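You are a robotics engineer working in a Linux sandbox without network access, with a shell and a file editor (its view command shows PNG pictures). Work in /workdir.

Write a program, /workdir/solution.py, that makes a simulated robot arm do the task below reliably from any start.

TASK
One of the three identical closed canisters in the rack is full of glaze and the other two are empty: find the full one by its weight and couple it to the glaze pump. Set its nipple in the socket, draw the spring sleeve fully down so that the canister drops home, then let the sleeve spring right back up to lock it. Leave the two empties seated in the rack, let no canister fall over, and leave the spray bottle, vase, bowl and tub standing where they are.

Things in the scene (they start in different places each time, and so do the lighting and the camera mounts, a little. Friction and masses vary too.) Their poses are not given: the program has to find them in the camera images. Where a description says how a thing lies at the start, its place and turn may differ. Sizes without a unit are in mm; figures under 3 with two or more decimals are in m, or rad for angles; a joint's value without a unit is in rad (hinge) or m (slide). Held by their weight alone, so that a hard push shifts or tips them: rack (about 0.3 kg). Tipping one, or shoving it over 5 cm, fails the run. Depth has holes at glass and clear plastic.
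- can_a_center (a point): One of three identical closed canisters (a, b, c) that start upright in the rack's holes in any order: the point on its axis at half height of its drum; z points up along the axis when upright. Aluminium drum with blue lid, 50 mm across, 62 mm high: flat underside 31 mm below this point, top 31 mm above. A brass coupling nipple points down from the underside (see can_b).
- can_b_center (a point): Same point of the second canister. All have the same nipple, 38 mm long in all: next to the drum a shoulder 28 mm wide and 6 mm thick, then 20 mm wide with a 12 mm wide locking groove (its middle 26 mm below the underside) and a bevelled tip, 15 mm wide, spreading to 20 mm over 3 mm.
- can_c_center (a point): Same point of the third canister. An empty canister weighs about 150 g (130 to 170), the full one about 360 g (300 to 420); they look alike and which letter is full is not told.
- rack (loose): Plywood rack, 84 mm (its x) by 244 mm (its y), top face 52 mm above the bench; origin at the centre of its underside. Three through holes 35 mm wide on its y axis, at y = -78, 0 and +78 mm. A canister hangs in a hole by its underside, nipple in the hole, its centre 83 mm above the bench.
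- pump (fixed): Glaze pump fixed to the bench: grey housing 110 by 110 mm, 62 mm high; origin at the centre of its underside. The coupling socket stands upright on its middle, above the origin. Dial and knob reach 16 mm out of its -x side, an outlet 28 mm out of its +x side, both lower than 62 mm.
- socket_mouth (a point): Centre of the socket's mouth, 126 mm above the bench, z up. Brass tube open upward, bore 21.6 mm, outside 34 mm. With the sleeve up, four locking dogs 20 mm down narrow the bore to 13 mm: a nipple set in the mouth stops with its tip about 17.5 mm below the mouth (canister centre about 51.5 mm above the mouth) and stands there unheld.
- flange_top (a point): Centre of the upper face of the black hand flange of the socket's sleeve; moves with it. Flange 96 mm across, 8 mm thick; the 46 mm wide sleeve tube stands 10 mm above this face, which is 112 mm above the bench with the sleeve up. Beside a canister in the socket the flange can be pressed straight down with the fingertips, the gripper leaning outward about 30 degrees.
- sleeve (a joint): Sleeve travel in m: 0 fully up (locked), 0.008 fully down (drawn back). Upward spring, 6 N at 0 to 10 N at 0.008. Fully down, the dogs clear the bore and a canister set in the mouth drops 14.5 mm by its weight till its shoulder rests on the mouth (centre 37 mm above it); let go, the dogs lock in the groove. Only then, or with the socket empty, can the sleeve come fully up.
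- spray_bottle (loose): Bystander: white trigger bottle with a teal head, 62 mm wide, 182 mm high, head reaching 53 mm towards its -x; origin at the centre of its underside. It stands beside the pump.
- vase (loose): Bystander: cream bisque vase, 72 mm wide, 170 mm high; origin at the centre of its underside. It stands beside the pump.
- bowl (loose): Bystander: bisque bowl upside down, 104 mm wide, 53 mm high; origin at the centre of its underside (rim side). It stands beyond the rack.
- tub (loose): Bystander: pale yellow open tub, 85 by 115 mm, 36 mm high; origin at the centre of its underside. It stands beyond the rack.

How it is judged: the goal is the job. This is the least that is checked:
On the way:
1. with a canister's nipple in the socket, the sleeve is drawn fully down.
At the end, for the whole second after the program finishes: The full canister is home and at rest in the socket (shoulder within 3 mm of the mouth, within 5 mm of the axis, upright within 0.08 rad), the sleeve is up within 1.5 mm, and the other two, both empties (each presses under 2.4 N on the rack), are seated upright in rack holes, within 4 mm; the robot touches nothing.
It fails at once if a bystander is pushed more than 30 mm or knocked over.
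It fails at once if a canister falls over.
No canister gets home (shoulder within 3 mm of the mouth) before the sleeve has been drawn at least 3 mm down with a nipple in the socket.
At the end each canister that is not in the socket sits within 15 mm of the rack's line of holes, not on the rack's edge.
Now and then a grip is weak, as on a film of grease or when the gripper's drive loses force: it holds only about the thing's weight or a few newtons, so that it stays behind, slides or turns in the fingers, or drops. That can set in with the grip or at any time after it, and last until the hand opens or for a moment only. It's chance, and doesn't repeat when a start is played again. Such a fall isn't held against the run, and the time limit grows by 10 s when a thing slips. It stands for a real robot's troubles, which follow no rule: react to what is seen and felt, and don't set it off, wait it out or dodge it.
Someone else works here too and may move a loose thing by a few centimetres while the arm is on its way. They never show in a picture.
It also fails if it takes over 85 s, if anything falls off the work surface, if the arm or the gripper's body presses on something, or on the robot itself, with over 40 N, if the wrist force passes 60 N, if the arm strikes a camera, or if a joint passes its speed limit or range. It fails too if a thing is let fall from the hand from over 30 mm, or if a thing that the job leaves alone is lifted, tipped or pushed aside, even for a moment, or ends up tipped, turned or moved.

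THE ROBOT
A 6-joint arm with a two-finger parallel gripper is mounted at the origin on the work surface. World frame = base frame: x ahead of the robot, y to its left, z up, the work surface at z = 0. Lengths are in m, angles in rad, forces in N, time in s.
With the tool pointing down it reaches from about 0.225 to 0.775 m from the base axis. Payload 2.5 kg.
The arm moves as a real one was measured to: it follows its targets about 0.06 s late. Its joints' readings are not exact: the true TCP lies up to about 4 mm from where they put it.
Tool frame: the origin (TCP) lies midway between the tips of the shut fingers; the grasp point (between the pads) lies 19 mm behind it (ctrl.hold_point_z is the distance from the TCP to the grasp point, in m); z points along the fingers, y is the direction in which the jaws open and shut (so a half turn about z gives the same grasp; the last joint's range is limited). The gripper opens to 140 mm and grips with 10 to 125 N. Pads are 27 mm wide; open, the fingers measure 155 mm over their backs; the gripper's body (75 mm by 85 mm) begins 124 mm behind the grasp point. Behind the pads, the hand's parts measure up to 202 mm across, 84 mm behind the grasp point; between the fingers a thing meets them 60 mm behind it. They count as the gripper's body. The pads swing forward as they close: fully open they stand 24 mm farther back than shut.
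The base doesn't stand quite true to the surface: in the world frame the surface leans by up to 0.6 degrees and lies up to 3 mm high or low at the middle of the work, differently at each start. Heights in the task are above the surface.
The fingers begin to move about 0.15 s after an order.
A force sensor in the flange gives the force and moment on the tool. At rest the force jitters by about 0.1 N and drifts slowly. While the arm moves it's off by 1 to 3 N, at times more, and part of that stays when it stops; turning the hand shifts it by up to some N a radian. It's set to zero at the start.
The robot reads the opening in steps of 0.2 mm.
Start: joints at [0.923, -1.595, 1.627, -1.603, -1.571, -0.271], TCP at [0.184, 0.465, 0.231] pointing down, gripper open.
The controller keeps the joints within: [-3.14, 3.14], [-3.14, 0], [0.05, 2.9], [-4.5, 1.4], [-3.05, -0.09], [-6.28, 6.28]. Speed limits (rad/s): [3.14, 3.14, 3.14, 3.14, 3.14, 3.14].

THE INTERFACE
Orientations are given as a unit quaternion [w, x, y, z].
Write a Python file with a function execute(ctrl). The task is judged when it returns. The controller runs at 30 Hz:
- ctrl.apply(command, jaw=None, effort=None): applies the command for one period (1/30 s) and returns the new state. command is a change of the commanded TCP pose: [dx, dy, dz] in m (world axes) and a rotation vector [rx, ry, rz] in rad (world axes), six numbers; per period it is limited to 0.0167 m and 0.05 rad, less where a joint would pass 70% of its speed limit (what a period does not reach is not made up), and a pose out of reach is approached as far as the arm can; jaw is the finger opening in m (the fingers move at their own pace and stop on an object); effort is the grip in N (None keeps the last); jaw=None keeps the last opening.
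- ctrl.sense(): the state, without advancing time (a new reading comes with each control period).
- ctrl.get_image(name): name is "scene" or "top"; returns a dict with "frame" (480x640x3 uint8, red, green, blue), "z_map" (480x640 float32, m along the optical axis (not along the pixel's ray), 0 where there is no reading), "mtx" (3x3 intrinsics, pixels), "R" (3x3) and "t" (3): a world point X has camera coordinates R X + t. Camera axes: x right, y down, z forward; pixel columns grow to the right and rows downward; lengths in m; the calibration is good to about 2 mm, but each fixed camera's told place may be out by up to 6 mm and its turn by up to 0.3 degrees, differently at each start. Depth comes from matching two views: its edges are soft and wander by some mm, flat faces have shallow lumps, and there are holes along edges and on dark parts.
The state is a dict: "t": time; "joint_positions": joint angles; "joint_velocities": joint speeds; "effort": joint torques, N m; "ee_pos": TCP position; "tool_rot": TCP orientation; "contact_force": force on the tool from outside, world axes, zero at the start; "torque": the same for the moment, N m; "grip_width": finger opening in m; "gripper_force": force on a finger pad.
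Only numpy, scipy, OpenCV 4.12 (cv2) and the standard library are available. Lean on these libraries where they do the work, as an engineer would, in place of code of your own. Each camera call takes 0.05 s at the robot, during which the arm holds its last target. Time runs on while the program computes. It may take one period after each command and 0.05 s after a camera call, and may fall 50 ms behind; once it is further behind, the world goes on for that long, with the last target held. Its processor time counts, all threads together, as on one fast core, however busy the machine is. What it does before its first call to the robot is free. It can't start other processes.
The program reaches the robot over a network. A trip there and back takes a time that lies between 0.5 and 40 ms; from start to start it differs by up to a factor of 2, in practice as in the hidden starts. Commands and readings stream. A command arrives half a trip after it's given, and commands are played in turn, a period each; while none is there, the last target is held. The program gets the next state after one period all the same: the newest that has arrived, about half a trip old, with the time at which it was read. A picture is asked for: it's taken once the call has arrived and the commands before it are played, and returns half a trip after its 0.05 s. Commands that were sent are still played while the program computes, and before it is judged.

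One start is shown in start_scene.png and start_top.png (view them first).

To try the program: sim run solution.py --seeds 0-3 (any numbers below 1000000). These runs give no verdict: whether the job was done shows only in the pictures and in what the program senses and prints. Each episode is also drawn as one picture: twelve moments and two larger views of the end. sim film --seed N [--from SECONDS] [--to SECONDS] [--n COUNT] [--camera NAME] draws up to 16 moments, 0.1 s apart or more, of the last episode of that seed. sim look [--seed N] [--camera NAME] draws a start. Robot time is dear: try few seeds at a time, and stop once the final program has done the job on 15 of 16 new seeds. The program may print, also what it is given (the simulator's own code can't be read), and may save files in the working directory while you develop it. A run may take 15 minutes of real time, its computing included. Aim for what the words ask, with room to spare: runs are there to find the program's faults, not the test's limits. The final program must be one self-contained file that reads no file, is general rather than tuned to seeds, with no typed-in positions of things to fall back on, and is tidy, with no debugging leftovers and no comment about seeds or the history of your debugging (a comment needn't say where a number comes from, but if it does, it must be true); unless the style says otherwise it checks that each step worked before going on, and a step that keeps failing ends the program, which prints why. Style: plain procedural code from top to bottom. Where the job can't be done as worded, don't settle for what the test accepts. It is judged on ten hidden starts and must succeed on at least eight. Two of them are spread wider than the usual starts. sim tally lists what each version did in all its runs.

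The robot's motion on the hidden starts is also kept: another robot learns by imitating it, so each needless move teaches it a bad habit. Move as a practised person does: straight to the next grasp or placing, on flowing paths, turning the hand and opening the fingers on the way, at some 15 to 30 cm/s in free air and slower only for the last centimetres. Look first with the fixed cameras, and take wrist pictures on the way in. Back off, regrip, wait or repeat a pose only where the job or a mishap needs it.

```bash
cd /workdir; ls -la; sim --help; nproc; python3 -V
```

View /workdir/start_scene.png

View /workdir/start_top.png

```text
total 800
drwxr-xr-x  3 agent agent   4096 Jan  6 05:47 .
drwxr-xr-x 23 root  root    4096 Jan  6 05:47 ..
drwxr-xr-x  2 agent agent   4096 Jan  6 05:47 pics
-rw-r--r--  1 agent agent 415489 Jan  1  1970 start_scene.png
-rw-r--r--  1 agent agent 387908 Jan  1  1970 start_top.png
usage: sim [-h] {run,look,film,tally} ...

positional arguments:
  {run,look,film,tally}

options:
  -h, --help            show this help message and exit
4
Python 3.13.15
```

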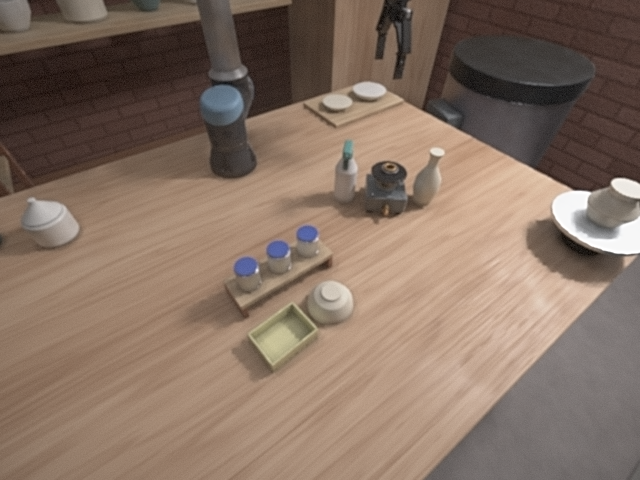

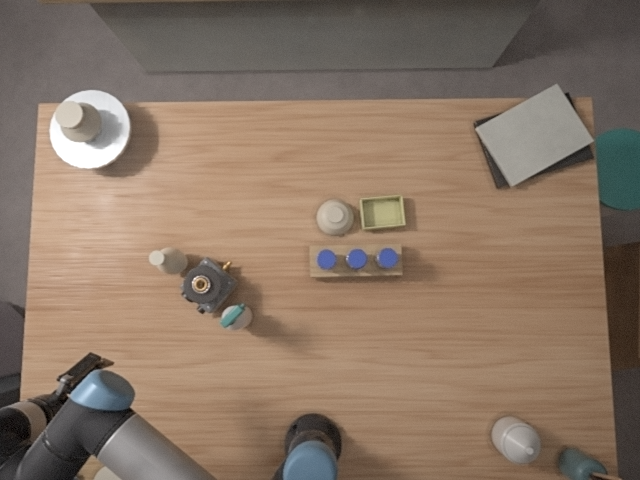

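```bash
cd /workdir; for c in run look film tally; do sim $c --help; done; ls pics; sim tally; python3 -c "import matplotlib; print('mpl')"
```

```text
usage: sim run [-h] [--seeds SEEDS] [--film] program

positional arguments:
  program

options:
  -h, --help     show this help message and exit
  --seeds SEEDS
  --film
usage: sim look [-h] [--seed SEED] [--camera CAMERA]

options:
  -h, --help       show this help message and exit
  --seed SEED
  --camera CAMERA
usage: sim film [-h] [--seed SEED] [--from START] [--to STOP] [--n N]
                [--camera CAMERA]

options:
  -h, --help       show this help message and exit
  --seed SEED
  --from START
  --to STOP
  --n N
  --camera CAMERA
usage: sim tally [-h] [program]

positional arguments:
  program

options:
  -h, --help  show this help message and exit
no runs yet
Traceback (most recent call last):
  File "<string>", line 1, in <module>
    import matplotlib; print('mpl')
    ^^^^^^^^^^^^^^^^^
ModuleNotFoundError: No module named 'matplotlib'
```

```bash
cd /workdir; mkdir -p data; cat > grab.py <<'E'
import numpy as np, pickle, os, glob
def execute(ctrl):
    s=ctrl.sense()
    d={'s':s}
    for n in ('top','scene'):
        d[n]=[ctrl.get_image(n) for _ in range(3)]
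    k=len(glob.glob('data/g*.pkl'))
    import time
    pickle.dump(d,open('data/g%d.pkl'%time.time_ns(),'wb'))
    print(s, ctrl.sense()['t'], ctrl.hold_point_z, [a for a in dir(ctrl) if a[0]!='_'])
    for n in ('top','scene'):
        print(d[n][0]['mtx'],d[n][0]['R'],-d[n][0]['R'].T@d[n][0]['t'])
E
time sim run grab.py --seeds 0-7; ls data pics
```

```text
seed 0: ran (1.63 s)
  peaks (forces smoothed over 0.04 s; joint_speed as a share of its limit): {'wrist_N': 0.05, 'joint_speed': 0.0}
  printed:
    {'t': 0.0, 'joint_positions': array([ 0.922692, -1.5945  ,  1.6272  , -1.6035  , -1.5708  , -0.271308]), 'joint_velocities': array([ 4.59836697e-04, -3.51025827e-04, -1.07159383e-03,  6.96714073e-05,
           -9.08409216e-04, -1.24490936e-04]), 'effort': array([-7.25380402e-03, -2.25996480e+01, -2.37031436e+01, -2.63729900e+00,
           -8.71800922e-03,  2.42907973e-03]), 'ee_pos': array([0.18397429, 0.46493216, 0.23119886]), 'tool_rot': array([1.15240392e-06, 8.27025826e-01, 5.62163929e-01, 2.32769909e-06]), 'contact_force': array([0., 0., 0.]), 'torque': array([-7.30502242e-05, -1.02783999e-03,  6.21751100e-04]), 'gripper_force': 0.0, 'grip_width': 0.14001} 0.3333 0.0188 ['IKError', 'apply', 'get_image', 'hold_point_z', 'sense']
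    [[451.77371742   0.         317.93951408]
     [  0.         451.77371742 244.67956372]
     [  0.           0.           1.        ]] [[ 0.01102076 -0.9999236  -0.0055984 ]
     [-0.99159765 -0.01020699 -0.12895707]
     [ 0.12889007  0.00697256 -0.99163437]] [ 0.38351279 -0.03203312  1.24719787]
    [[332.83115614   0.         315.78399099]
     [  0.         332.83115614 240.18264819]
     [  0.           0.           1.        ]] [[ 0.65629375  0.75445857  0.00841303]
     [ 0.58227861 -0.49936264 -0.6415517 ]
     [-0.47982302  0.4259451  -0.76703366]] [ 0.89061884 -0.35394701  0.68039099]
seed 1: ran (1.63 s)
  peaks (forces smoothed over 0.04 s; joint_speed as a share of its limit): {'wrist_N': 0.02, 'joint_speed': 0.0}
  printed:
    {'t': 0.0, 'joint_positions': array([ 0.922704, -1.5945  ,  1.6272  , -1.6035  , -1.5708  , -0.271296]), 'joint_velocities': array([-2.13150995e-05,  1.32584698e-04, -1.25898830e-03,  9.54139387e-04,
            6.23212821e-04,  9.49285765e-04]), 'effort': array([-2.29557929e-01, -2.21863378e+01, -2.37239126e+01, -2.65474811e+00,
           -7.70384155e-03,  5.50897164e-03]), 'ee_pos': array([0.18396871, 0.46493437, 0.23119886]), 'tool_rot': array([1.15237599e-06, 8.27025826e-01, 5.62163929e-01, 2.32771292e-06]), 'contact_force': array([0., 0., 0.]), 'torque': array([0.01191325, 0.00794171, 0.00448904]), 'gripper_force': 0.0, 'grip_width': 0.14001} 0.3333 0.0188 ['IKError', 'apply', 'get_image', 'hold_point_z', 'sense']
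    [[451.77371742   0.         317.93951408]
     [  0.         451.77371742 244.67956372]
     [  0.           0.           1.        ]] [[ 0.01445178 -0.99954534  0.02646259]
     [-0.99204282 -0.0176436  -0.12465848]
     [ 0.1250687  -0.02445049 -0.99184676]] [ 0.3928128  -0.00374368  1.2275045 ]
    [[332.83115614   0.         315.78399099]
     [  0.         332.83115614 240.18264819]
     [  0.           0.           1.        ]] [[ 0.68590866  0.72748926 -0.01699087]
     [ 0.57510349 -0.55624307 -0.59987468]
     [-0.44585344  0.40168773 -0.79991355]] [ 0.88027129 -0.32903465  0.67726186]
seed 2: ran (1.62 s)
  peaks (forces smoothed over 0.04 s; joint_speed as a share of its limit): {'wrist_N': 0.02, 'joint_speed': 0.0}
  printed:
    {'t': 0.0, 'joint_positions': array([ 0.922704, -1.5945  ,  1.6272  , -1.6035  , -1.5708  , -0.271296]), 'joint_velocities': array([-0.00049393, -0.00041527,  0.00060673,  0.00069178,  0.00095119,
           -0.00059491]), 'effort': array([ 4.46003826e-02, -2.27105329e+01, -2.36964722e+01, -2.63251838e+00,
           -6.89342983e-03, -4.29932331e-03]), 'ee_pos': array([0.18396871, 0.46493437, 0.23119886]), 'tool_rot': array([1.15237599e-06, 8.27025826e-01, 5.62163929e-01, 2.32771292e-06]), 'contact_force': array([0., 0., 0.]), 'torque': array([-0.00018288,  0.00173073,  0.00130514]), 'gripper_force': 0.0, 'grip_width': 0.14001} 0.325 0.0188 ['IKError', 'apply', 'get_image', 'hold_point_z', 'sense']
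    [[451.77371742   0.         317.93951408]
     [  0.         451.77371742 244.67956372]
     [  0.           0.           1.        ]] [[ 0.00240346 -0.99928875 -0.03763267]
     [-0.99168567  0.0024601  -0.12866032]
     [ 0.12866139  0.03762901 -0.99097442]] [ 0.37830818 -0.04158929  1.22668794]
    [[332.83115614   0.         315.78399099]
     [  0.         332.83115614 240.18264819]
     [  0.           0.           1.        ]] [[ 0.68500673  0.72833721  0.01704949]
     [ 0.57270536 -0.52387391 -0.63052731]
     [-0.45030472  0.44167979 -0.77597978]] [ 0.86183401 -0.32858617  0.67201205]
seed 3: ran (1.62 s)
  peaks (forces smoothed over 0.04 s; joint_speed as a share of its limit): {'wrist_N': 0.02, 'joint_speed': 0.0}
  printed:
    {'t': 0.0, 'joint_positions': array([ 0.922704, -1.5945  ,  1.6272  , -1.6035  , -1.5708  , -0.271296]), 'joint_velocities': array([-2.73081452e-04,  4.39172587e-04, -9.25716503e-05,  7.87886553e-04,
           -6.61060422e-04, -3.41732133e-04]), 'effort': array([ 2.69385306e-01, -2.27906302e+01, -2.36936188e+01, -2.62277404e+00,
            1.30364065e-02, -7.97740527e-04]), 'ee_pos': array([0.18396871, 0.46493437, 0.23119886]), 'tool_rot': array([1.15237599e-06, 8.27025826e-01, 5.62163929e-01, 2.32771292e-06]), 'contact_force': array([0., 0., 0.]), 'torque': array([-0.00937864,  0.00146895,  0.00714957]), 'gripper_force': 0.0, 'grip_width': 0.14001} 0.325 0.0188 ['IKError', 'apply', 'get_image', 'hold_point_z', 'sense']
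    [[451.77371742   0.         317.93951408]
     [  0.         451.77371742 244.67956372]
     [  0.           0.           1.        ]] [[ 0.01495521 -0.99985978 -0.00753394]
     [-0.99503073 -0.01414034 -0.0985591 ]
     [ 0.09843875  0.00897047 -0.99510268]] [ 0.39688556 -0.0402127   1.25689136]
    [[332.83115614   0.         315.78399099]
     [  0.         332.83115614 240.18264819]
     [  0.           0.           1.        ]] [[ 0.65616471  0.754593    0.00610514]
     [ 0.59343851 -0.51099979 -0.62186007]
     [-0.46613154  0.41166566 -0.78310457]] [ 0.87333178 -0.32606842  0.67502245]
seed 4: ran (1.62 s)
  peaks (forces smoothed over 0.04 s; joint_speed as a share of its limit): {'wrist_N': 0.03, 'joint_speed': 0.0}
  printed:
    {'t': 0.0, 'joint_positions': array([ 0.922704, -1.5945  ,  1.6272  , -1.6035  , -1.5708  , -0.271296]), 'joint_velocities': array([-0.00011027,  0.00031374, -0.00158833,  0.00074571, -0.00102486,
            0.00014096]), 'effort': array([-1.64722697e-01, -2.22172234e+01, -2.37274894e+01, -2.65237679e+00,
           -1.39815486e-02, -3.22833725e-03]), 'ee_pos': array([0.18396871, 0.46493437, 0.23119886]), 'tool_rot': array([1.15237599e-06, 8.27025826e-01, 5.62163929e-01, 2.32771292e-06]), 'contact_force': array([0., 0., 0.]), 'torque': array([ 0.0016637 , -0.00311167,  0.01456108]), 'gripper_force': 0.0, 'grip_width': 0.14001} 0.325 0.0188 ['IKError', 'apply', 'get_image', 'hold_point_z', 'sense']
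    [[451.77371742   0.         317.93951408]
     [  0.         451.77371742 244.67956372]
     [  0.           0.           1.        ]] [[-0.02718497 -0.99962889 -0.00175206]
     [-0.99209007  0.02719474 -0.1225469 ]
     [ 0.12254907 -0.00159323 -0.99246118]] [ 0.40670267 -0.03138156  1.25399853]
    [[332.83115614   0.         315.78399099]
     [  0.         332.83115614 240.18264819]
     [  0.           0.           1.        ]] [[ 0.60337532  0.79743947  0.00534075]
     [ 0.59117814 -0.44279472 -0.67412257]
     [-0.53520709  0.40990626 -0.73860019]] [ 0.90746577 -0.3322944   0.67048319]
seed 5: ran (1.62 s)
  peaks (forces smoothed over 0.04 s; joint_speed as a share of its limit): {'wrist_N': 0.03, 'joint_speed': 0.0}
  printed:
    {'t': 0.0, 'joint_positions': array([ 0.922704, -1.5945  ,  1.6272  , -1.6035  , -1.5708  , -0.271308]), 'joint_velocities': array([ 2.19702438e-04,  9.41712017e-04, -3.22473745e-04, -8.52831670e-04,
            6.63252949e-05, -8.71979025e-05]), 'effort': array([-9.81195515e-03, -2.27317658e+01, -2.37029705e+01, -2.62753917e+00,
           -1.86450415e-02,  2.72869135e-03]), 'ee_pos': array([0.18396871, 0.46493437, 0.23119886]), 'tool_rot': array([1.15238995e-06, 8.27022453e-01, 5.62168892e-01, 2.32770601e-06]), 'contact_force': array([0., 0., 0.]), 'torque': array([-0.01401345, -0.00492869, -0.00119554]), 'gripper_force': 0.0, 'grip_width': 0.14001} 0.325 0.0188 ['IKError', 'apply', 'get_image', 'hold_point_z', 'sense']
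    [[451.77371742   0.         317.93951408]
     [  0.         451.77371742 244.67956372]
     [  0.           0.           1.        ]] [[-0.00689541 -0.99997236 -0.00278043]
     [-0.99283075  0.00717792 -0.11931298]
     [ 0.11932964  0.00193779 -0.9928528 ]] [ 0.38672905 -0.03616728  1.256958  ]
    [[332.83115614   0.         315.78399099]
     [  0.         332.83115614 240.18264819]
     [  0.           0.           1.        ]] [[ 0.64664649  0.76278127  0.00361308]
     [ 0.58620126 -0.49390917 -0.64220076]
     [-0.48807417  0.41739486 -0.76652797]] [ 0.90279658 -0.33476027  0.67257469]
seed 6: ran (1.62 s)
  peaks (forces smoothed over 0.04 s; joint_speed as a share of its limit): {'wrist_N': 0.01, 'joint_speed': 0.0}
  printed:
    {'t': 0.0, 'joint_positions': array([ 0.922692, -1.5945  ,  1.6272  , -1.6035  , -1.5708  , -0.271296]), 'joint_velocities': array([-2.31638661e-04,  8.14163169e-04, -9.35886293e-05, -4.35493012e-04,
           -4.98614173e-04,  3.65494615e-04]), 'effort': array([-2.02807025e-01, -2.23060325e+01, -2.37218988e+01, -2.64329106e+00,
           -8.99785795e-03,  2.67829260e-03]), 'ee_pos': array([0.18397429, 0.46493216, 0.23119886]), 'tool_rot': array([1.15238995e-06, 8.27029199e-01, 5.62158967e-01, 2.32770601e-06]), 'contact_force': array([0., 0., 0.]), 'torque': array([ 0.00173328, -0.00937802,  0.00646649]), 'gripper_force': 0.0, 'grip_width': 0.14001} 0.325 0.0188 ['IKError', 'apply', 'get_image', 'hold_point_z', 'sense']
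    [[451.77371742   0.         317.93951408]
     [  0.         451.77371742 244.67956372]
     [  0.           0.           1.        ]] [[ 0.01845628 -0.99976084  0.01173158]
     [-0.98989981 -0.0199213  -0.14036209]
     [ 0.14056223 -0.00902253 -0.99003073]] [ 0.38704125 -0.02259758  1.22810233]
    [[332.83115614   0.         315.78399099]
     [  0.         332.83115614 240.18264819]
     [  0.           0.           1.        ]] [[ 0.61557695  0.78803686  0.00793186]
     [ 0.61170961 -0.4714444  -0.63525706]
     [-0.49686655  0.3959016  -0.77226003]] [ 0.89743724 -0.32338559  0.68389648]
seed 7: ran (1.62 s)
  peaks (forces smoothed over 0.04 s; joint_speed as a share of its limit): {'wrist_N': 0.02, 'joint_speed': 0.0}
  printed:
    {'t': 0.0, 'joint_positions': array([ 0.922704, -1.5945  ,  1.6272  , -1.6035  , -1.5708  , -0.271308]), 'joint_velocities': array([-4.23221422e-04,  1.04181776e-05,  3.83351965e-04, -2.56373658e-04,
            1.05200516e-03, -4.98787037e-04]), 'effort': array([ 1.25262174e-01, -2.28245415e+01, -2.36952390e+01, -2.61417695e+00,
           -8.33342669e-03, -8.21856813e-03]), 'ee_pos': array([0.18396871, 0.46493437, 0.23119886]), 'tool_rot': array([1.15238995e-06, 8.27022453e-01, 5.62168892e-01, 2.32770601e-06]), 'contact_force': array([0., 0., 0.]), 'torque': array([ 0.01105129, -0.00385201, -0.0102037 ]), 'gripper_force': 0.0, 'grip_width': 0.14001} 0.325 0.0188 ['IKError', 'apply', 'get_image', 'hold_point_z', 'sense']
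    [[451.77371742   0.         317.93951408]
     [  0.         451.77371742 244.67956372]
     [  0.           0.           1.        ]] [[ 0.02972654 -0.99934573 -0.02060195]
     [-0.98817864 -0.02628066 -0.15103741]
     [ 0.15039716  0.02484823 -0.98831334]] [ 0.36172962 -0.03524226  1.23543785]
    [[332.83115614   0.         315.78399099]
     [  0.         332.83115614 240.18264819]
     [  0.           0.           1.        ]] [[ 0.70829101  0.7058494  -0.01002402]
     [ 0.5444275  -0.55523962 -0.62873497]
     [-0.44935793  0.43986998 -0.77755505]] [ 0.86258642 -0.34902659  0.65513   ]
8 run
data:
g1799214461924391040.pkl
g1799214462219581405.pkl
g1799214462403660260.pkl
g1799214462701358252.pkl
g1799214470781022949.pkl
g1799214470868501111.pkl
g1799214470920831332.pkl
g1799214471264245247.pkl

pics:

real	0m17.766s
user	0m0.035s
sys	0m0.012s
```

```bash
cd /workdir; ls -R run | head -30; cat > view.py <<'E'
import pickle,glob,cv2,numpy as np
fs=sorted(glob.glob('data/g*.pkl'))
D=[pickle.load(open(f,'rb')) for f in fs]
for n in('top','scene'):
    ims=[d[n][0]['frame'][...,::-1] for d in D]
    if n=='top': ims=[cv2.resize(i[140:400,110:530],None,fx=1.5,fy=1.5) for i in ims]
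    else: ims=[cv2.resize(i[100:400,130:550],None,fx=1.5,fy=1.5) for i in ims]
    cv2.imwrite(f'pics/all_{n}.png',np.vstack([np.hstack(ims[i:i+2]) for i in range(0,8,2)]))
E
python3 view.py
```

View /workdir/pics/all_top.png

View /workdir/pics/all_scene.png

```text
ls: cannot access 'run': No such file or directory
```

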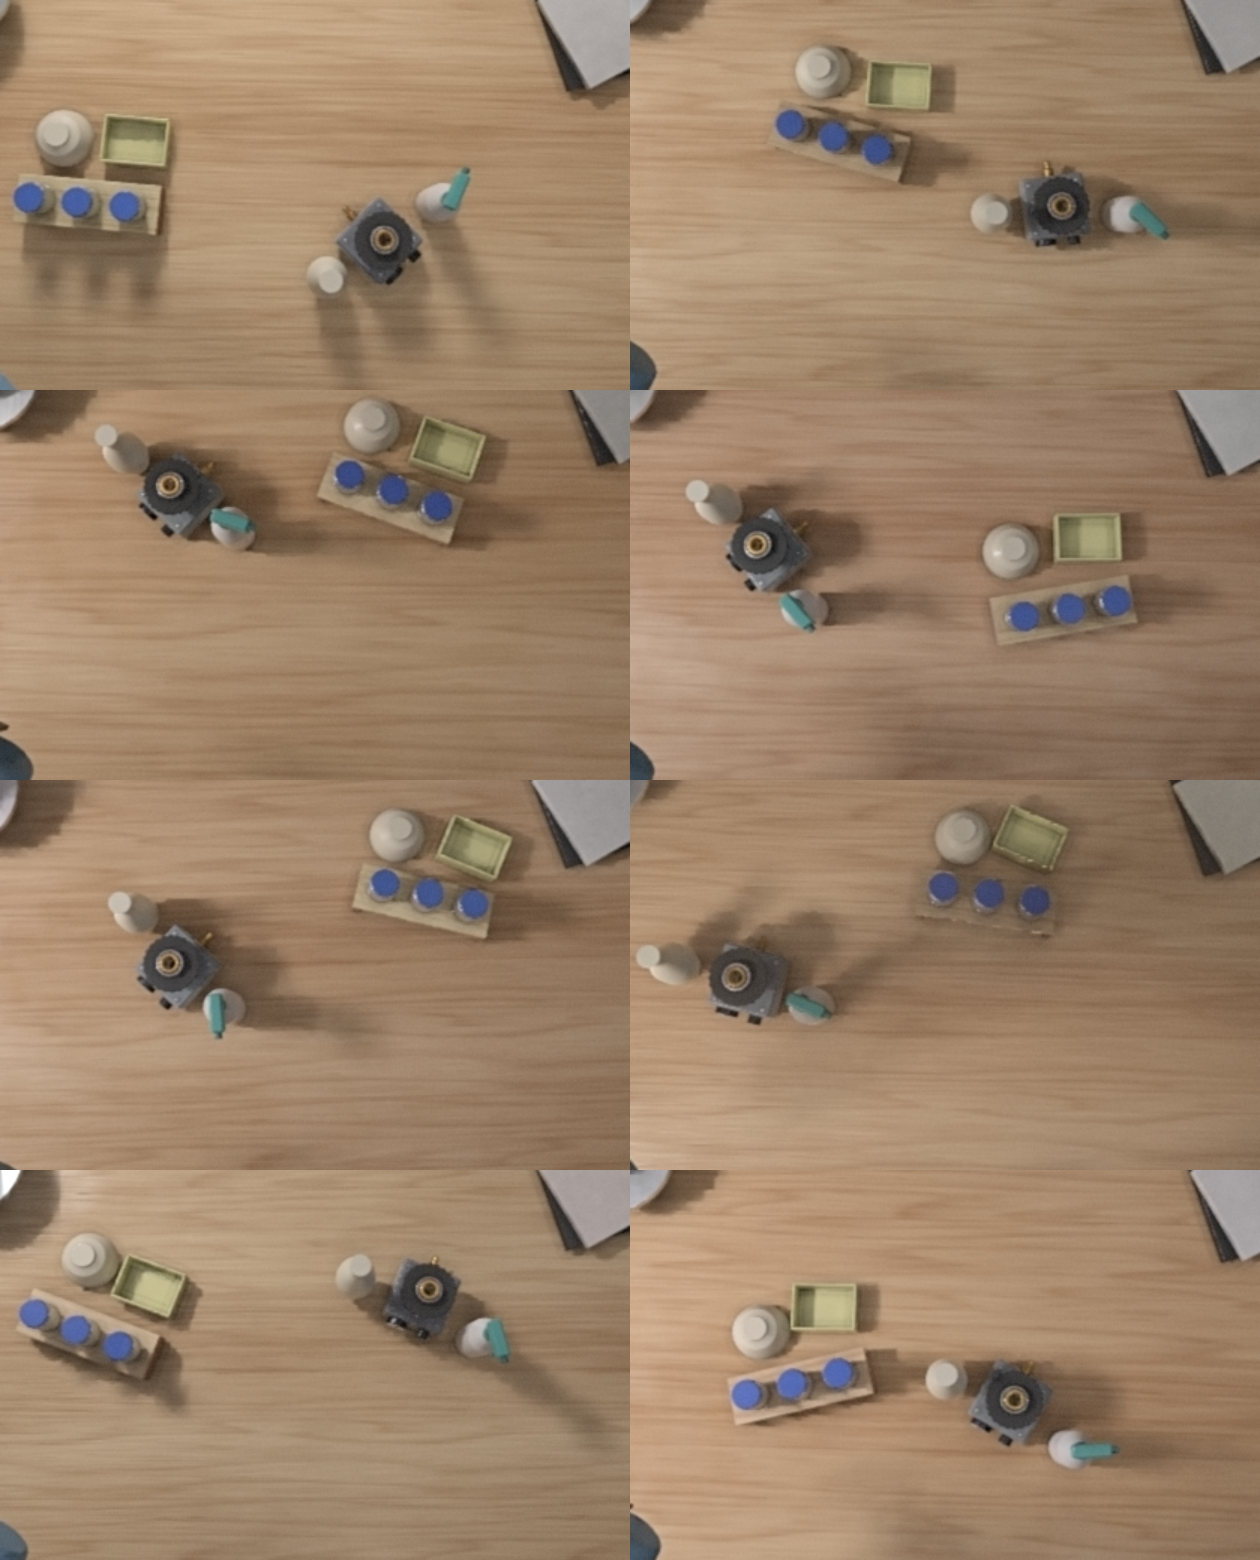

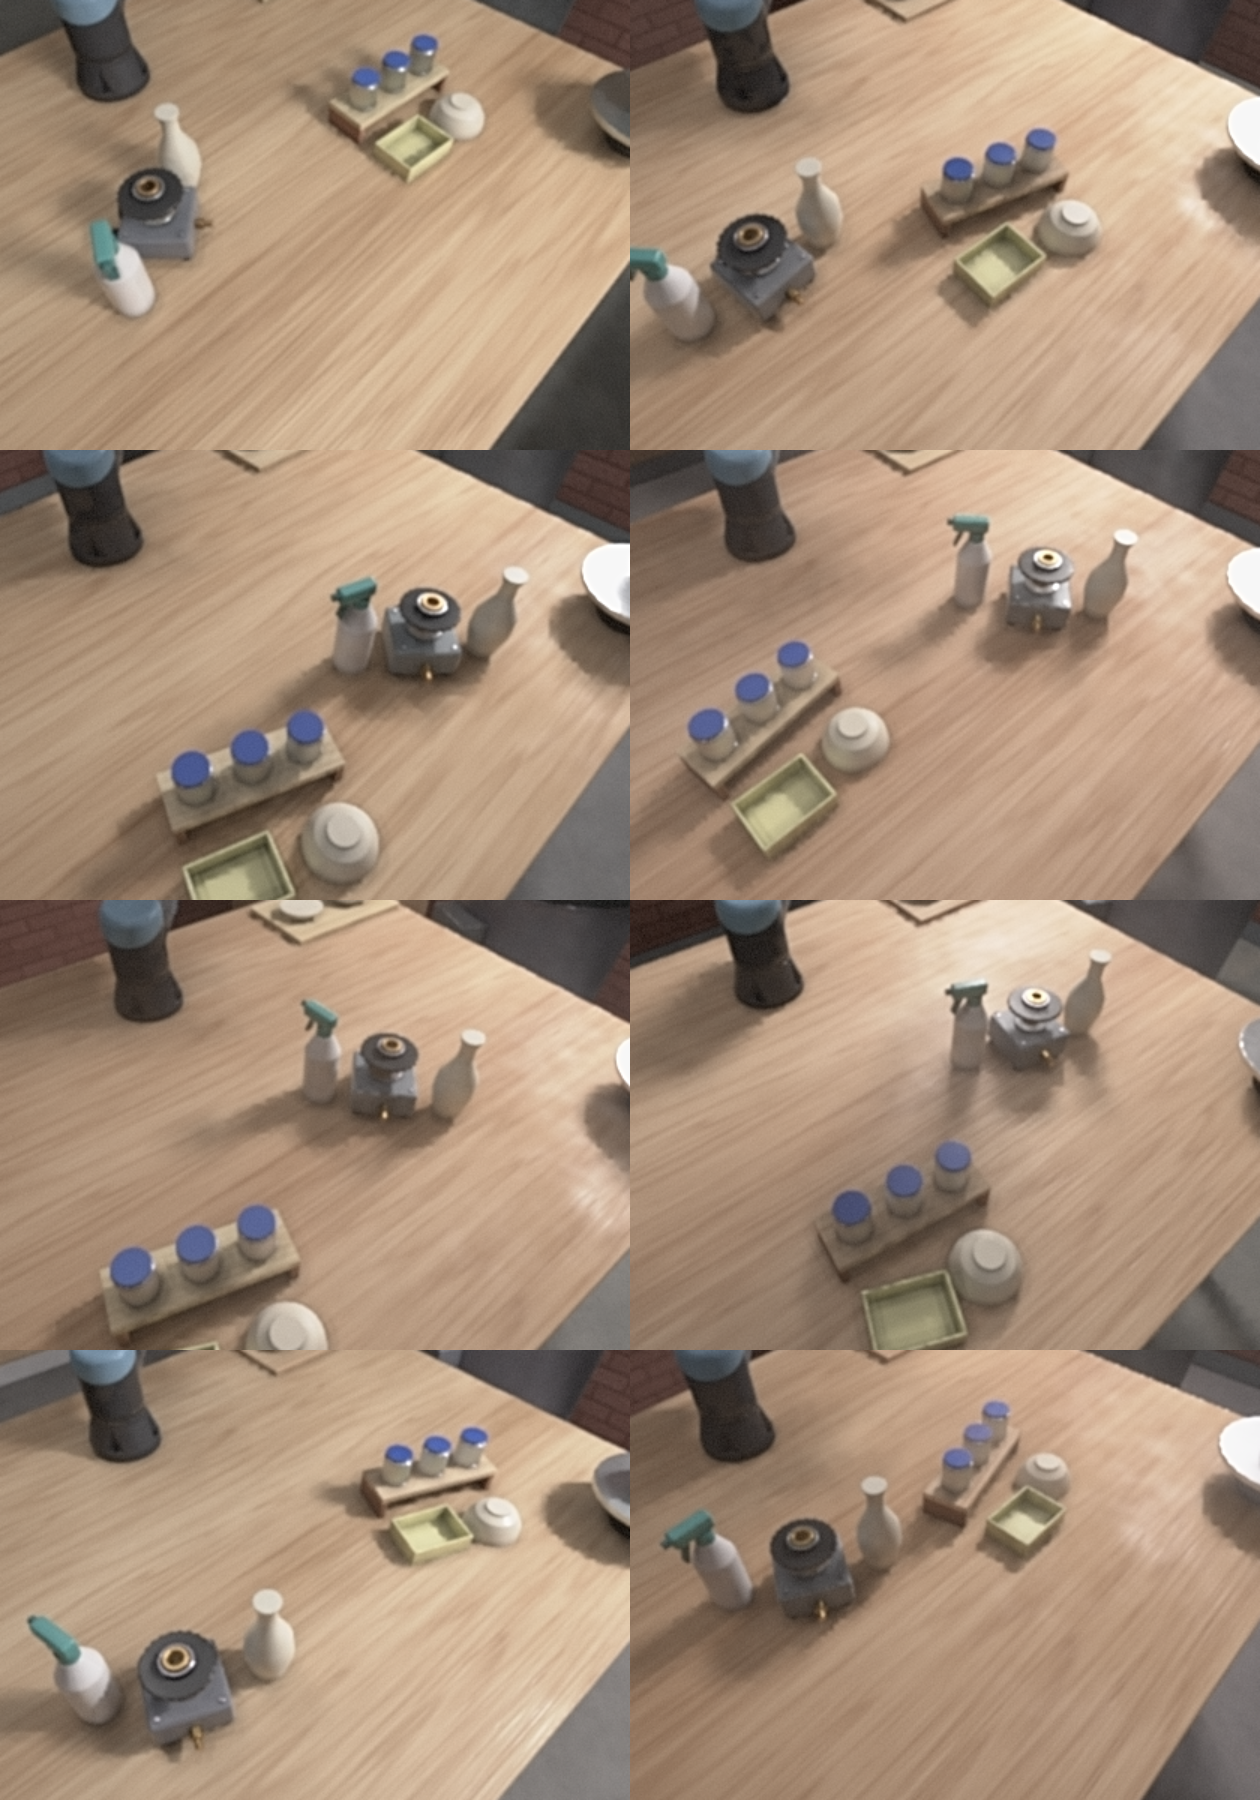

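```bash
cd /workdir; cat > view2.py <<'E'
import pickle,glob,cv2,numpy as np
fs=sorted(glob.glob('data/g*.pkl'))
D=[pickle.load(open(f,'rb')) for f in fs]
def cloud(im):
    K=im['mtx'];v,u=np.mgrid[:480,:640];z=im['z_map']
    P=np.stack([(u-K[0,2])/K[0,0]*z,(v-K[1,2])/K[1,1]*z,z],-1)
    return (P-im['t'])@im['R']
rows=[]
for i in (0,2,5):
  r=[]
  for n in('top','scene'):
    im=D[i][n][0];P=cloud(im)
    h=cv2.applyColorMap(np.clip((P[...,2]+.02)/.22*255,0,255).astype('u1'),cv2.COLORMAP_TURBO);h[im['z_map']==0]=0
    h=h[140:400,110:530] if n=='top' else h[100:360,110:530]
    r.append(cv2.resize(h,None,fx=2,fy=2,interpolation=0))
  rows.append(np.hstack(r))
cv2.imwrite('pics/d.png',np.vstack(rows))
for d in D:
  for n in('top','scene'):
    P=cloud(d[n][0]).reshape(-1,3)
    m=(P[:,0]>.2)&(P[:,0]<.75)&(abs(P[:,1])<.45)&(abs(P[:,2])<.025)
    Q=P[m]
    for k in range(3):
        A=np.c_[Q[:,0]-.5,Q[:,1],np.ones(len(Q))];c=np.linalg.lstsq(A,Q[:,2],rcond=None)[0];r=Q[:,2]-A@c;Q=Q[abs(r)<2.5*r.std()]
    dz=(d[n][0]['z_map']-d[n][1]['z_map']).ravel()[m]
    print(n,np.degrees(c[:2]).round(2),(c[2]*1e3).round(1),(r.std()*1e3).round(2),np.median(abs(dz))*1e3,end=' | ')
  print()
E
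python3 view2.py
```

View /workdir/pics/d.png

```text
top [-0.5   0.25] 0.9 3.14 2.6481152 | scene [-0.38  0.07] -4.2 1.69 1.5402436 | 
top [ 0.52 -0.09] -2.0 3.3 2.7657747 | scene [0.57 0.07] -8.4 1.9 1.5715361 | 
top [0.2  0.48] 0.7 3.05 2.5936365 | scene [0.09 0.61] 2.1 1.78 1.5050471 | 
top [-0.13  0.26] 7.7 3.1 2.6324987 | scene [-0.13  0.49] 5.1 1.86 1.576364 | 
top [-0.31 -0.09] 0.3 3.23 2.6868582 | scene [-0.39 -0.23] 5.8 1.89 1.634419 | 
top [-0.26 -0.02] 2.6 3.04 2.5904179 | scene [-0.31  0.16] 3.0 1.77 1.5807152 | 
top [0.02 0.52] -1.3 3.33 2.739668 | scene [-0.08  0.34] -1.6 1.78 1.6151667 | 
top [0.43 0.43] 1.2 3.24 2.6555061 | scene [0.08 0.54] 2.0 1.65 1.4738739 |
```

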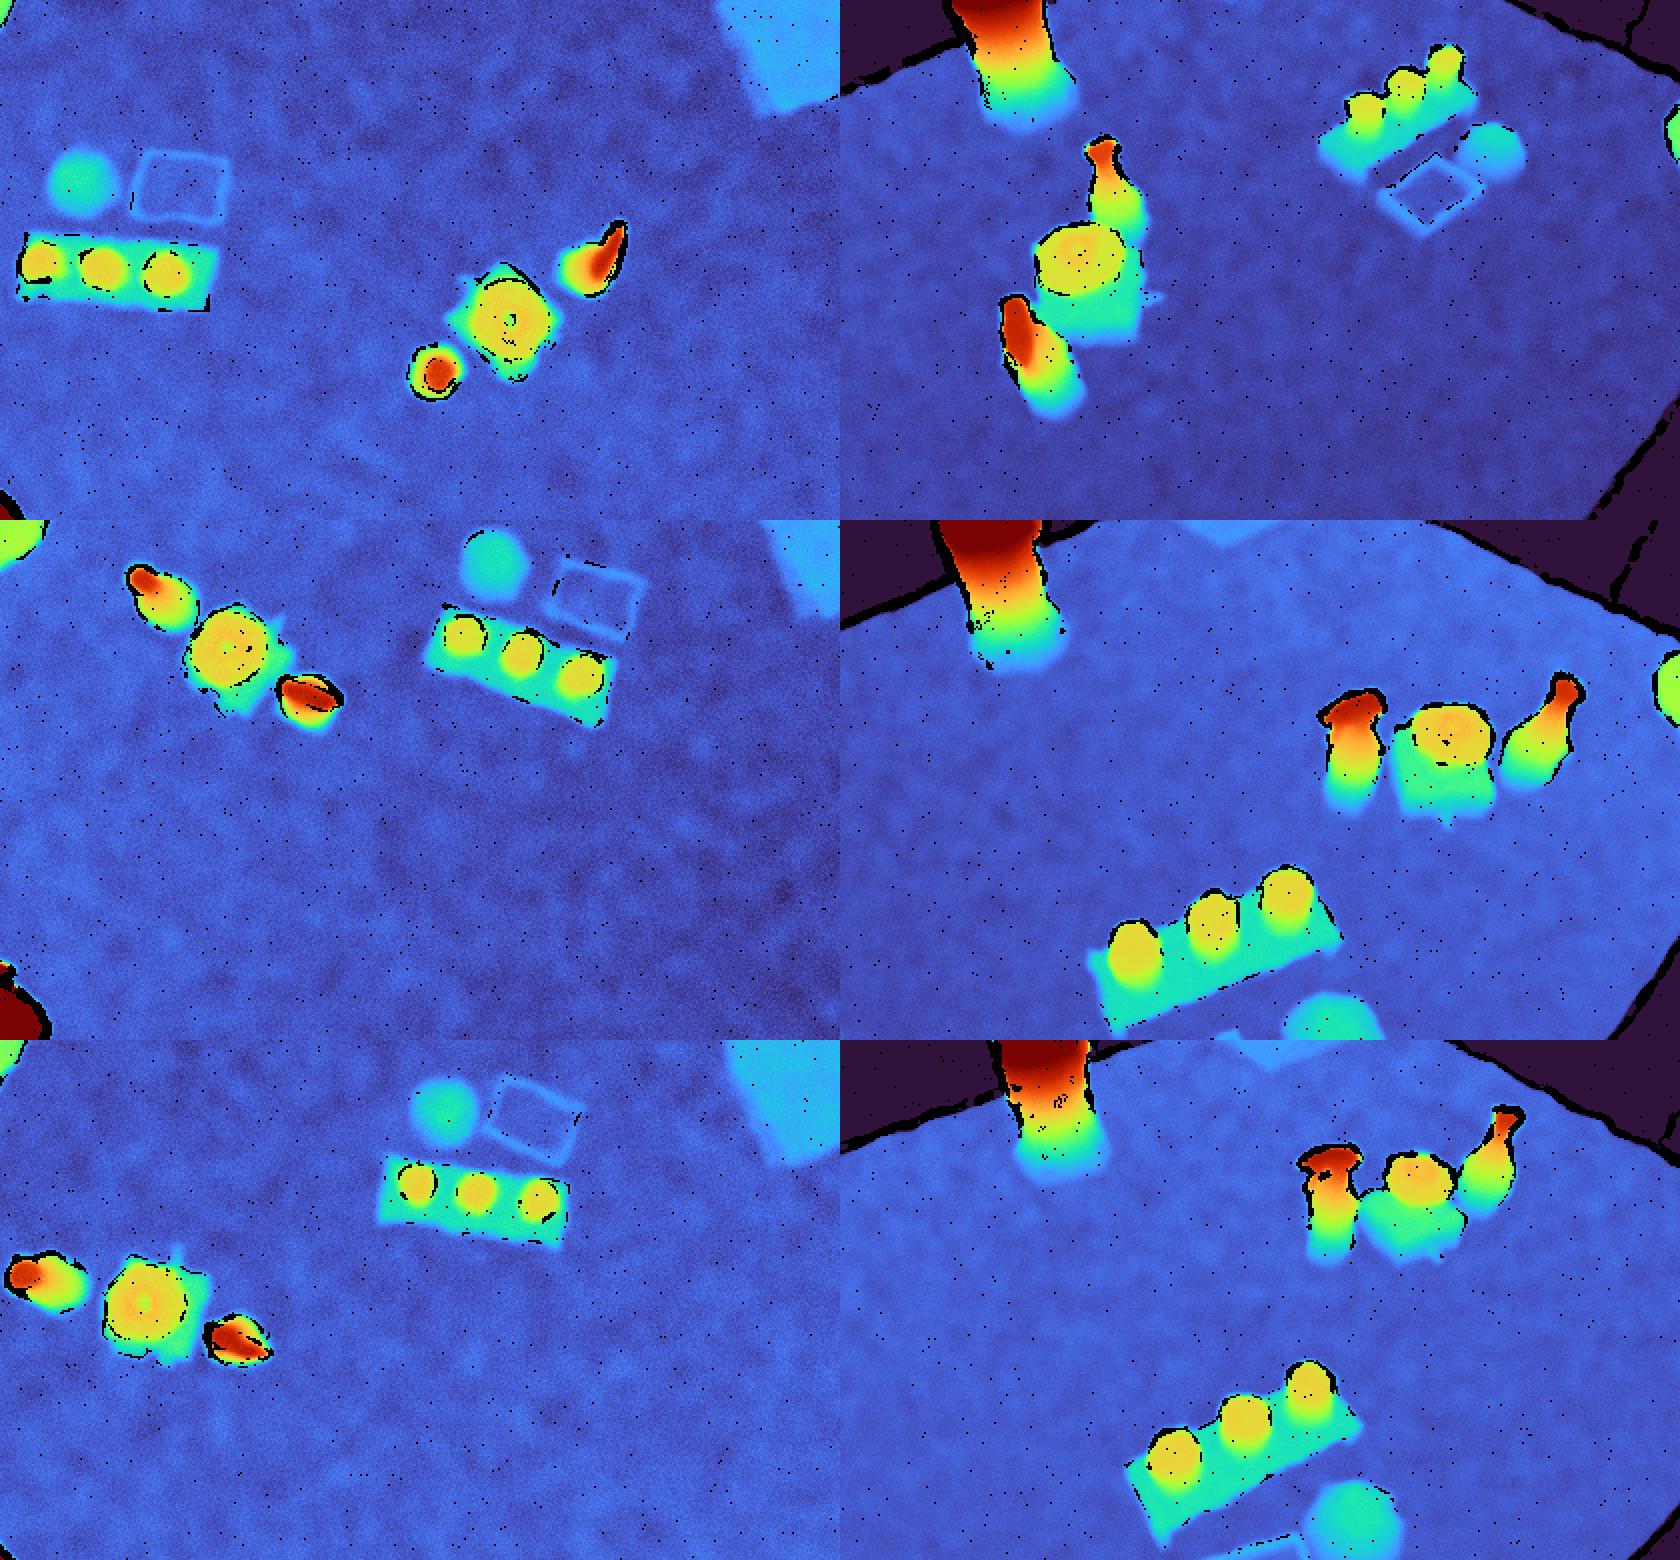

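```bash
cd /workdir; cat > view3.py <<'E'
exec(open('view2.py').read().split('rows=[]')[0])
rows=[]
for d in D:
    im=d['top'][0];P=cloud(im);f=im['frame'].astype(int)
    roi=(P[...,0]>.25)&(P[...,0]<.75)&(abs(P[...,1])<.45)&(abs(P[...,2]-.115)<.02)
    blue=roi&(f[...,2]-f[...,1]>25)
    n,l,st,c=cv2.connectedComponentsWithStats(blue.astype('u1'))
    lids=[np.median(P[l==i],0) for i in range(1,n) if st[i,4]>100]
    dark=cv2.blur((roi&(f.max(-1)<90)).astype('f4'),(37,37));v,u=np.unravel_index(dark.argmax(),dark.shape)
    s=np.median(P[v-8:v+8,u-8:u+8].reshape(-1,3),0)
    print(np.round(lids,3).tolist(),s.round(3))
    r=[]
    for X in (lids[0],s):
      for n in ('top','scene'):
        im=d[n][0];p=im['mtx']@(im['R']@X+im['t']);u,v=(p[:2]/p[2]).astype(int)
        r.append(cv2.resize(im['frame'][v-24:v+24,u-24:u+24,::-1],None,fx=4,fy=4,interpolation=0))
    rows.append(np.hstack(r))
cv2.imwrite('pics/d.png',np.hstack([np.vstack(rows[:4]),np.vstack(rows[4:])]))
E
python3 view3.py
```

View /workdir/pics/d.png

```text
[[0.46, 0.427, 0.115], [0.454, 0.352, 0.114], [0.448, 0.275, 0.112]] [ 0.399 -0.148  0.116]
[[0.564, 0.233, 0.11], [0.542, 0.157, 0.112], [0.523, 0.082, 0.112]] [ 0.431 -0.225  0.116]
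[[0.646, -0.06, 0.11], [0.62, -0.132, 0.113], [0.592, -0.207, 0.111]] [0.629 0.24  0.119]
[[0.444, -0.311, 0.119], [0.431, -0.236, 0.119], [0.418, -0.159, 0.116]] [0.538 0.282 0.125]
[[0.639, -0.159, 0.111], [0.618, -0.235, 0.112], [0.6, -0.308, 0.111]] [0.51  0.207 0.118]
[[0.632, -0.034, 0.114], [0.621, -0.109, 0.114], [0.611, -0.188, 0.113]] [0.475 0.3   0.12 ]
[[0.552, 0.436, 0.113], [0.524, 0.369, 0.113], [0.495, 0.296, 0.113]] [ 0.592 -0.225  0.111]
[[0.451, 0.165, 0.113], [0.432, 0.241, 0.114], [0.412, 0.314, 0.115]] [ 0.416 -0.126  0.117]
```

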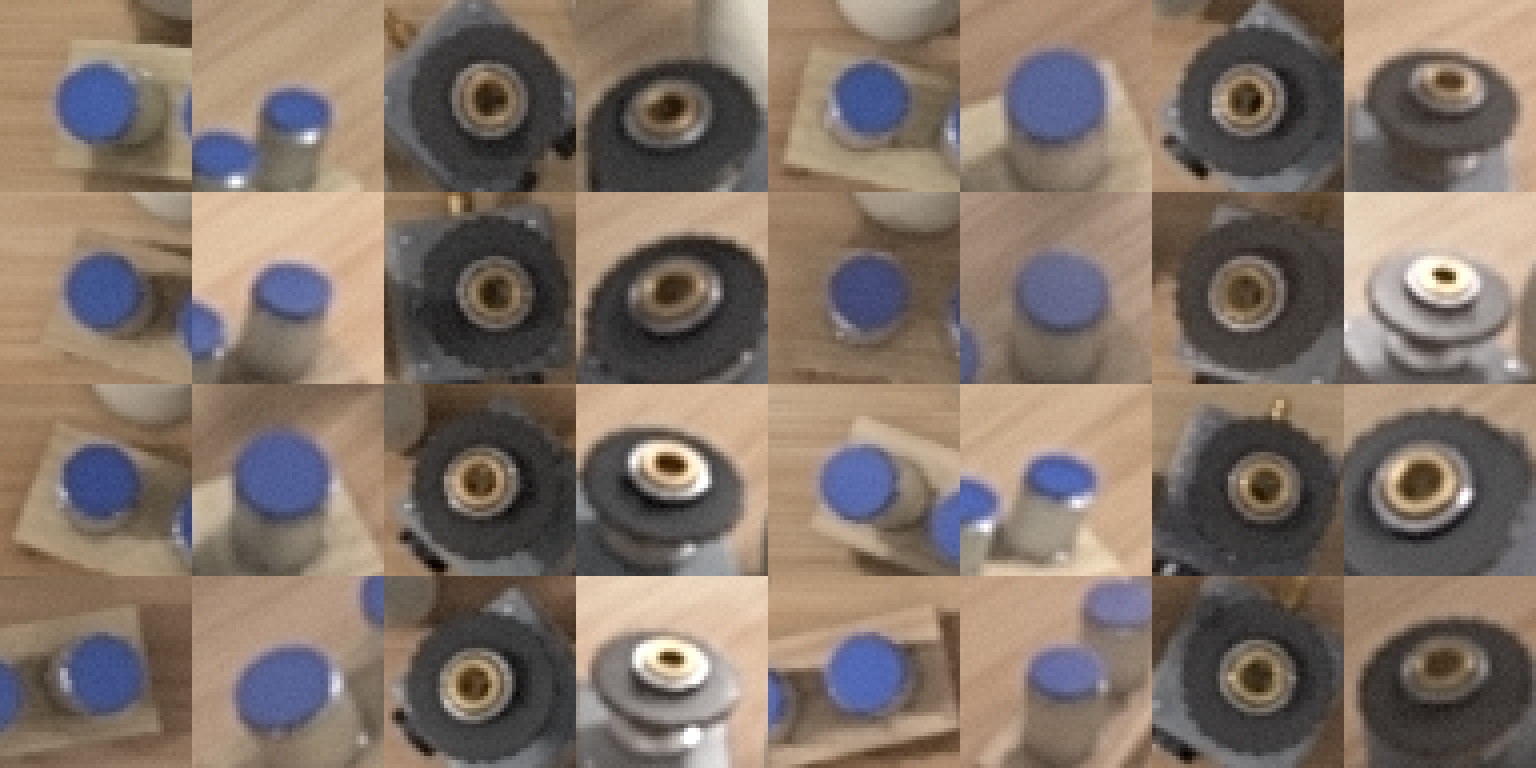

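```bash
cd /workdir; cat > p_vision.py <<'E'
# ---------------------------------------------------------------- seeing

def picture(rob, name):
    """A picture whose camera pose is given in the bench frame."""
    view = rob.ctrl.get_image(name)
    return corrected(view, rob.camera_fix[name])


def corrected(view, fix):
    """The view with its camera carried along by the rigid motion fix (4 x 4)."""
    R = view["R"] @ fix[:3, :3].T
    return dict(view, R=R, t=view["t"] - R @ fix[:3, 3])


def camera_place(view):
    return -view["R"].T @ view["t"]


def cloud(view, step=1):
    """Points and colours of the pixels that have a depth and lie over the work area."""
    z = view["z_map"][::step, ::step]
    v, u = np.nonzero(z)
    rays = np.column_stack([u * step, v * step, np.ones(len(u))]) @ np.linalg.inv(view["mtx"]).T
    points = (rays * z[v, u, None] - view["t"]) @ view["R"]
    keep = np.all((points > WORK_AREA[0]) & (points < WORK_AREA[1]), axis=1)
    return points[keep], view["frame"][v[keep] * step, u[keep] * step].astype(float)


def bench_plane(view):
    """Slopes along x and y, and the height at WORK_MIDDLE, of the bench as this camera sees it."""
    points, _ = cloud(view, 4)
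    points = points[np.linalg.norm((points - WORK_MIDDLE) / [0.3, 0.55, 0.03], axis=1) < 1]
    terms = np.column_stack([points[:, :2] - WORK_MIDDLE[:2], np.ones(len(points))])
    return least_squares(lambda c: terms @ c - points[:, 2], np.zeros(3), lambda c: terms,
                         loss="cauchy", f_scale=0.004).x


def levelling(plane):
    """The rigid motion that lays a plane on z = 0."""
    fix = np.eye(4)
    fix[:3, :3] = Rotation.from_rotvec([-plane[1], plane[0], 0]).as_matrix()
    fix[:3, 3] = WORK_MIDDLE - fix[:3, :3] @ (WORK_MIDDLE + plane[2] * UP)
    return fix


def rectify(view, image, centre, half, cell):
    """The image as seen on the level square around centre; rows run along x, columns along y."""
    n = round(half / cell)
    corner = view["R"] @ (centre - [n * cell, n * cell, 0]) + view["t"]
    H = view["mtx"] @ np.column_stack([view["R"][:, 1] * cell, view["R"][:, 0] * cell, corner])
    return cv2.warpPerspective(image, H, (2 * n + 1, 2 * n + 1), flags=cv2.INTER_LINEAR | cv2.WARP_INVERSE_MAP)


def outline_match(view, centre, shape, reach, cell):
    """How well the outline of a round part fits the picture at each place within reach of centre."""
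    colour, discs = shape
    n = round(0.032 / cell)
    grid = np.mgrid[-n:n + 1, -n:n + 1].transpose(1, 2, 0) * cell
    ray = camera_place(view) - centre
    model = np.zeros(grid.shape[:2], np.float32)
    for radius, depth, thickness, sign in discs:
        shifts = np.linspace(depth, depth + thickness, 3)[:, None] * ray[:2] / ray[2]
        distance = np.min([np.linalg.norm(grid - shift, axis=2) for shift in shifts], axis=0)
        model += sign * np.clip((radius - distance) / cell + 0.5, 0, 1).astype(np.float32)
    kernel = -cv2.Laplacian(cv2.GaussianBlur(model, (0, 0), 0.0015 / cell), cv2.CV_32F)
    patch = rectify(view, view["frame"], centre, (round(reach / cell) + n) * cell, cell).astype(np.float32)
    feature = patch @ np.float32(colour) / (patch.mean(axis=2) + 60)
    return cv2.matchTemplate(feature, kernel / np.sum(kernel * model), cv2.TM_CCORR)


def locate(views, guess, shape, reach, cell=0.0005):
    """Place, at the height of guess, where the outline fits best, and how well it fits."""
    match = np.mean([outline_match(view, guess, shape, reach, cell) for view in views], axis=0)
    best = np.array(np.unravel_index(match.argmax(), match.shape))
    return guess + np.append(best - len(match) // 2, 0) * cell, match.max()
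E
cat > t1.py <<'E'
import cv2,numpy as np,pickle,glob,time
from scipy.optimize import least_squares
from scipy.spatial.transform import Rotation
UP=np.array([0,0,1.]);WORK_MIDDLE=np.array([.5,0,0]);WORK_AREA=np.array([[.18,-.6,-.03],[.85,.6,.3]])
exec(open('p_vision.py').read())
D=[pickle.load(open(f,'rb')) for f in sorted(glob.glob('data/g*.pkl'))]
np.set_printoptions(precision=1,suppress=True,linewidth=200)
L0=[[0.454, 0.352],[0.542, 0.157],[0.62, -0.132],[0.431, -0.236],[0.618, -0.235],[0.621, -0.109],[0.524, 0.369],[0.432, 0.241]]
S0=[[0.399,-0.148],[0.431,-0.225],[0.629,0.24],[0.538,0.282],[0.51,0.207],[0.475,0.3],[0.592,-0.225],[0.416,-0.126]]
for d,l,s in zip(D,L0,S0):
  for n in ('top','scene'):
    t=time.time();fix=levelling(bench_plane(d[n][0]));t=time.time()-t
    v=corrected(d[n][0],fix)
    sc=[[locate([v],np.r_[l,.114],((0,-1,1),[(r,0,th,1)]),.02)[1] for r in (.022,.023,.024,.025,.026)] for th in (0,.003,.006)]
    o=[]
    for k in (0,1):
      v=corrected(d[n][k],fix)
      a,q=locate([v],np.r_[l,.114],((0,-1,1),[(.024,0,.003,1)]),.02); o+=[a[:2]*1e3,round(q,2)]
    for sh in ([(.0108,0,0,-1)],[(.023,.004,0,1)],[(.0108,0,0,-1),(.017,0,0,.5),(.023,.004,0,1)]):
      a,q=locate([v],np.r_[s,.126],((1,0,0),sh),.02); o+=[a[:2]*1e3,round(q,2)]
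    a,q=locate([v],np.r_[s,.126],((1,0,-1),[(.017,0,.004,1),(.0108,0,0,-.3)]),.02); o+=[a[:2]*1e3,round(q,2)]
    print(n[:3],round(t,3),np.unravel_index(np.argmax(sc),(3,5))[0],np.argmax(sc)%5,*o)
E
python3 t1.py
```

```text
top 0.01 1 1 [452.5 351.5] 0.16 [452.5 351.5] 0.16 [ 399.5 -149. ] 0.1 [ 398.5 -149. ] 0.18 [ 399. -149.] 0.15 [ 396.5 -149. ] 0.08
sce 0.008 0 1 [462. 347.] 0.1 [462. 347.] 0.1 [ 380. -168.] 0.08 [ 405.5 -157. ] 0.14 [ 404.5 -156.5] 0.11 [ 406.  -156.5] 0.06
top 0.007 2 2 [545.5 157. ] 0.14 [545.  156.5] 0.14 [ 432.5 -230.5] 0.09 [ 432.5 -230. ] 0.18 [ 432.5 -230.5] 0.15 [ 432.  -232.5] 0.06
sce 0.008 1 0 [543.5 162.5] 0.1 [543.5 162. ] 0.1 [ 431.5 -224.5] 0.08 [ 432. -225.] 0.16 [ 431.5 -225. ] 0.13 [ 432.  -226.5] 0.07
top 0.006 1 1 [ 621. -134.] 0.15 [ 621. -134.] 0.15 [628.  240.5] 0.07 [627.5 240. ] 0.19 [628.  240.5] 0.15 [626. 237.] 0.07
sce 0.008 2 0 [ 615. -133.] 0.15 [ 615. -133.] 0.15 [649.  256.5] 0.06 [624.  236.5] 0.15 [624. 237.] 0.1 [627. 229.] 0.07
top 0.008 1 1 [ 430.5 -237.5] 0.14 [ 430.5 -237.5] 0.14 [530. 285.] 0.07 [530.  284.5] 0.2 [530.  284.5] 0.15 [530.5 282.5] 0.07
sce 0.008 1 0 [ 430. -239.] 0.12 [ 430. -239.] 0.12 [550.5 264.5] 0.04 [530.5 283. ] 0.06 [531.  283.5] 0.04 [533.5 276. ] 0.05
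top 0.006 0 1 [ 619. -236.] 0.13 [ 619. -236.] 0.13 [510.  208.5] 0.11 [509.5 207. ] 0.17 [510.  207.5] 0.14 [509. 206.] 0.07
sce 0.007 1 1 [ 619. -237.] 0.14 [ 619. -237.] 0.14 [530. 227.] 0.05 [509.  206.5] 0.08 [508.5 207.5] 0.06 [512.5 201. ] 0.04
top 0.007 0 1 [ 621.5 -110.5] 0.11 [ 621.5 -110.5] 0.11 [471.5 302. ] 0.07 [472.  301.5] 0.15 [472. 302.] 0.11 [472.5 300.5] 0.08
sce 0.007 1 1 [ 621. -110.] 0.1 [ 621. -110.] 0.1 [472.  308.5] 0.03 [472.5 300. ] 0.06 [472.5 299.5] 0.04 [472.5 290.5] 0.04
top 0.007 0 2 [523. 370.] 0.14 [523. 370.] 0.14 [ 588. -232.] 0.09 [ 587.5 -231.5] 0.17 [ 587.5 -231.5] 0.14 [ 584. -231.] 0.06
sce 0.007 0 0 [522.5 368.5] 0.1 [522.5 369. ] 0.1 [ 589.  -233.5] 0.09 [ 590. -234.] 0.18 [ 589.5 -233.5] 0.15 [ 589.5 -234. ] 0.1
top 0.007 0 2 [432.  240.5] 0.15 [432.  240.5] 0.15 [ 416. -127.] 0.09 [ 416.  -127.5] 0.17 [ 416.5 -127. ] 0.15 [ 414.  -128.5] 0.06
sce 0.008 1 1 [434.5 245. ] 0.06 [434.5 245.5] 0.06 [ 396. -146.] 0.07 [ 416.5 -123.5] 0.11 [ 416. -123.] 0.09 [ 417. -124.] 0.05
```

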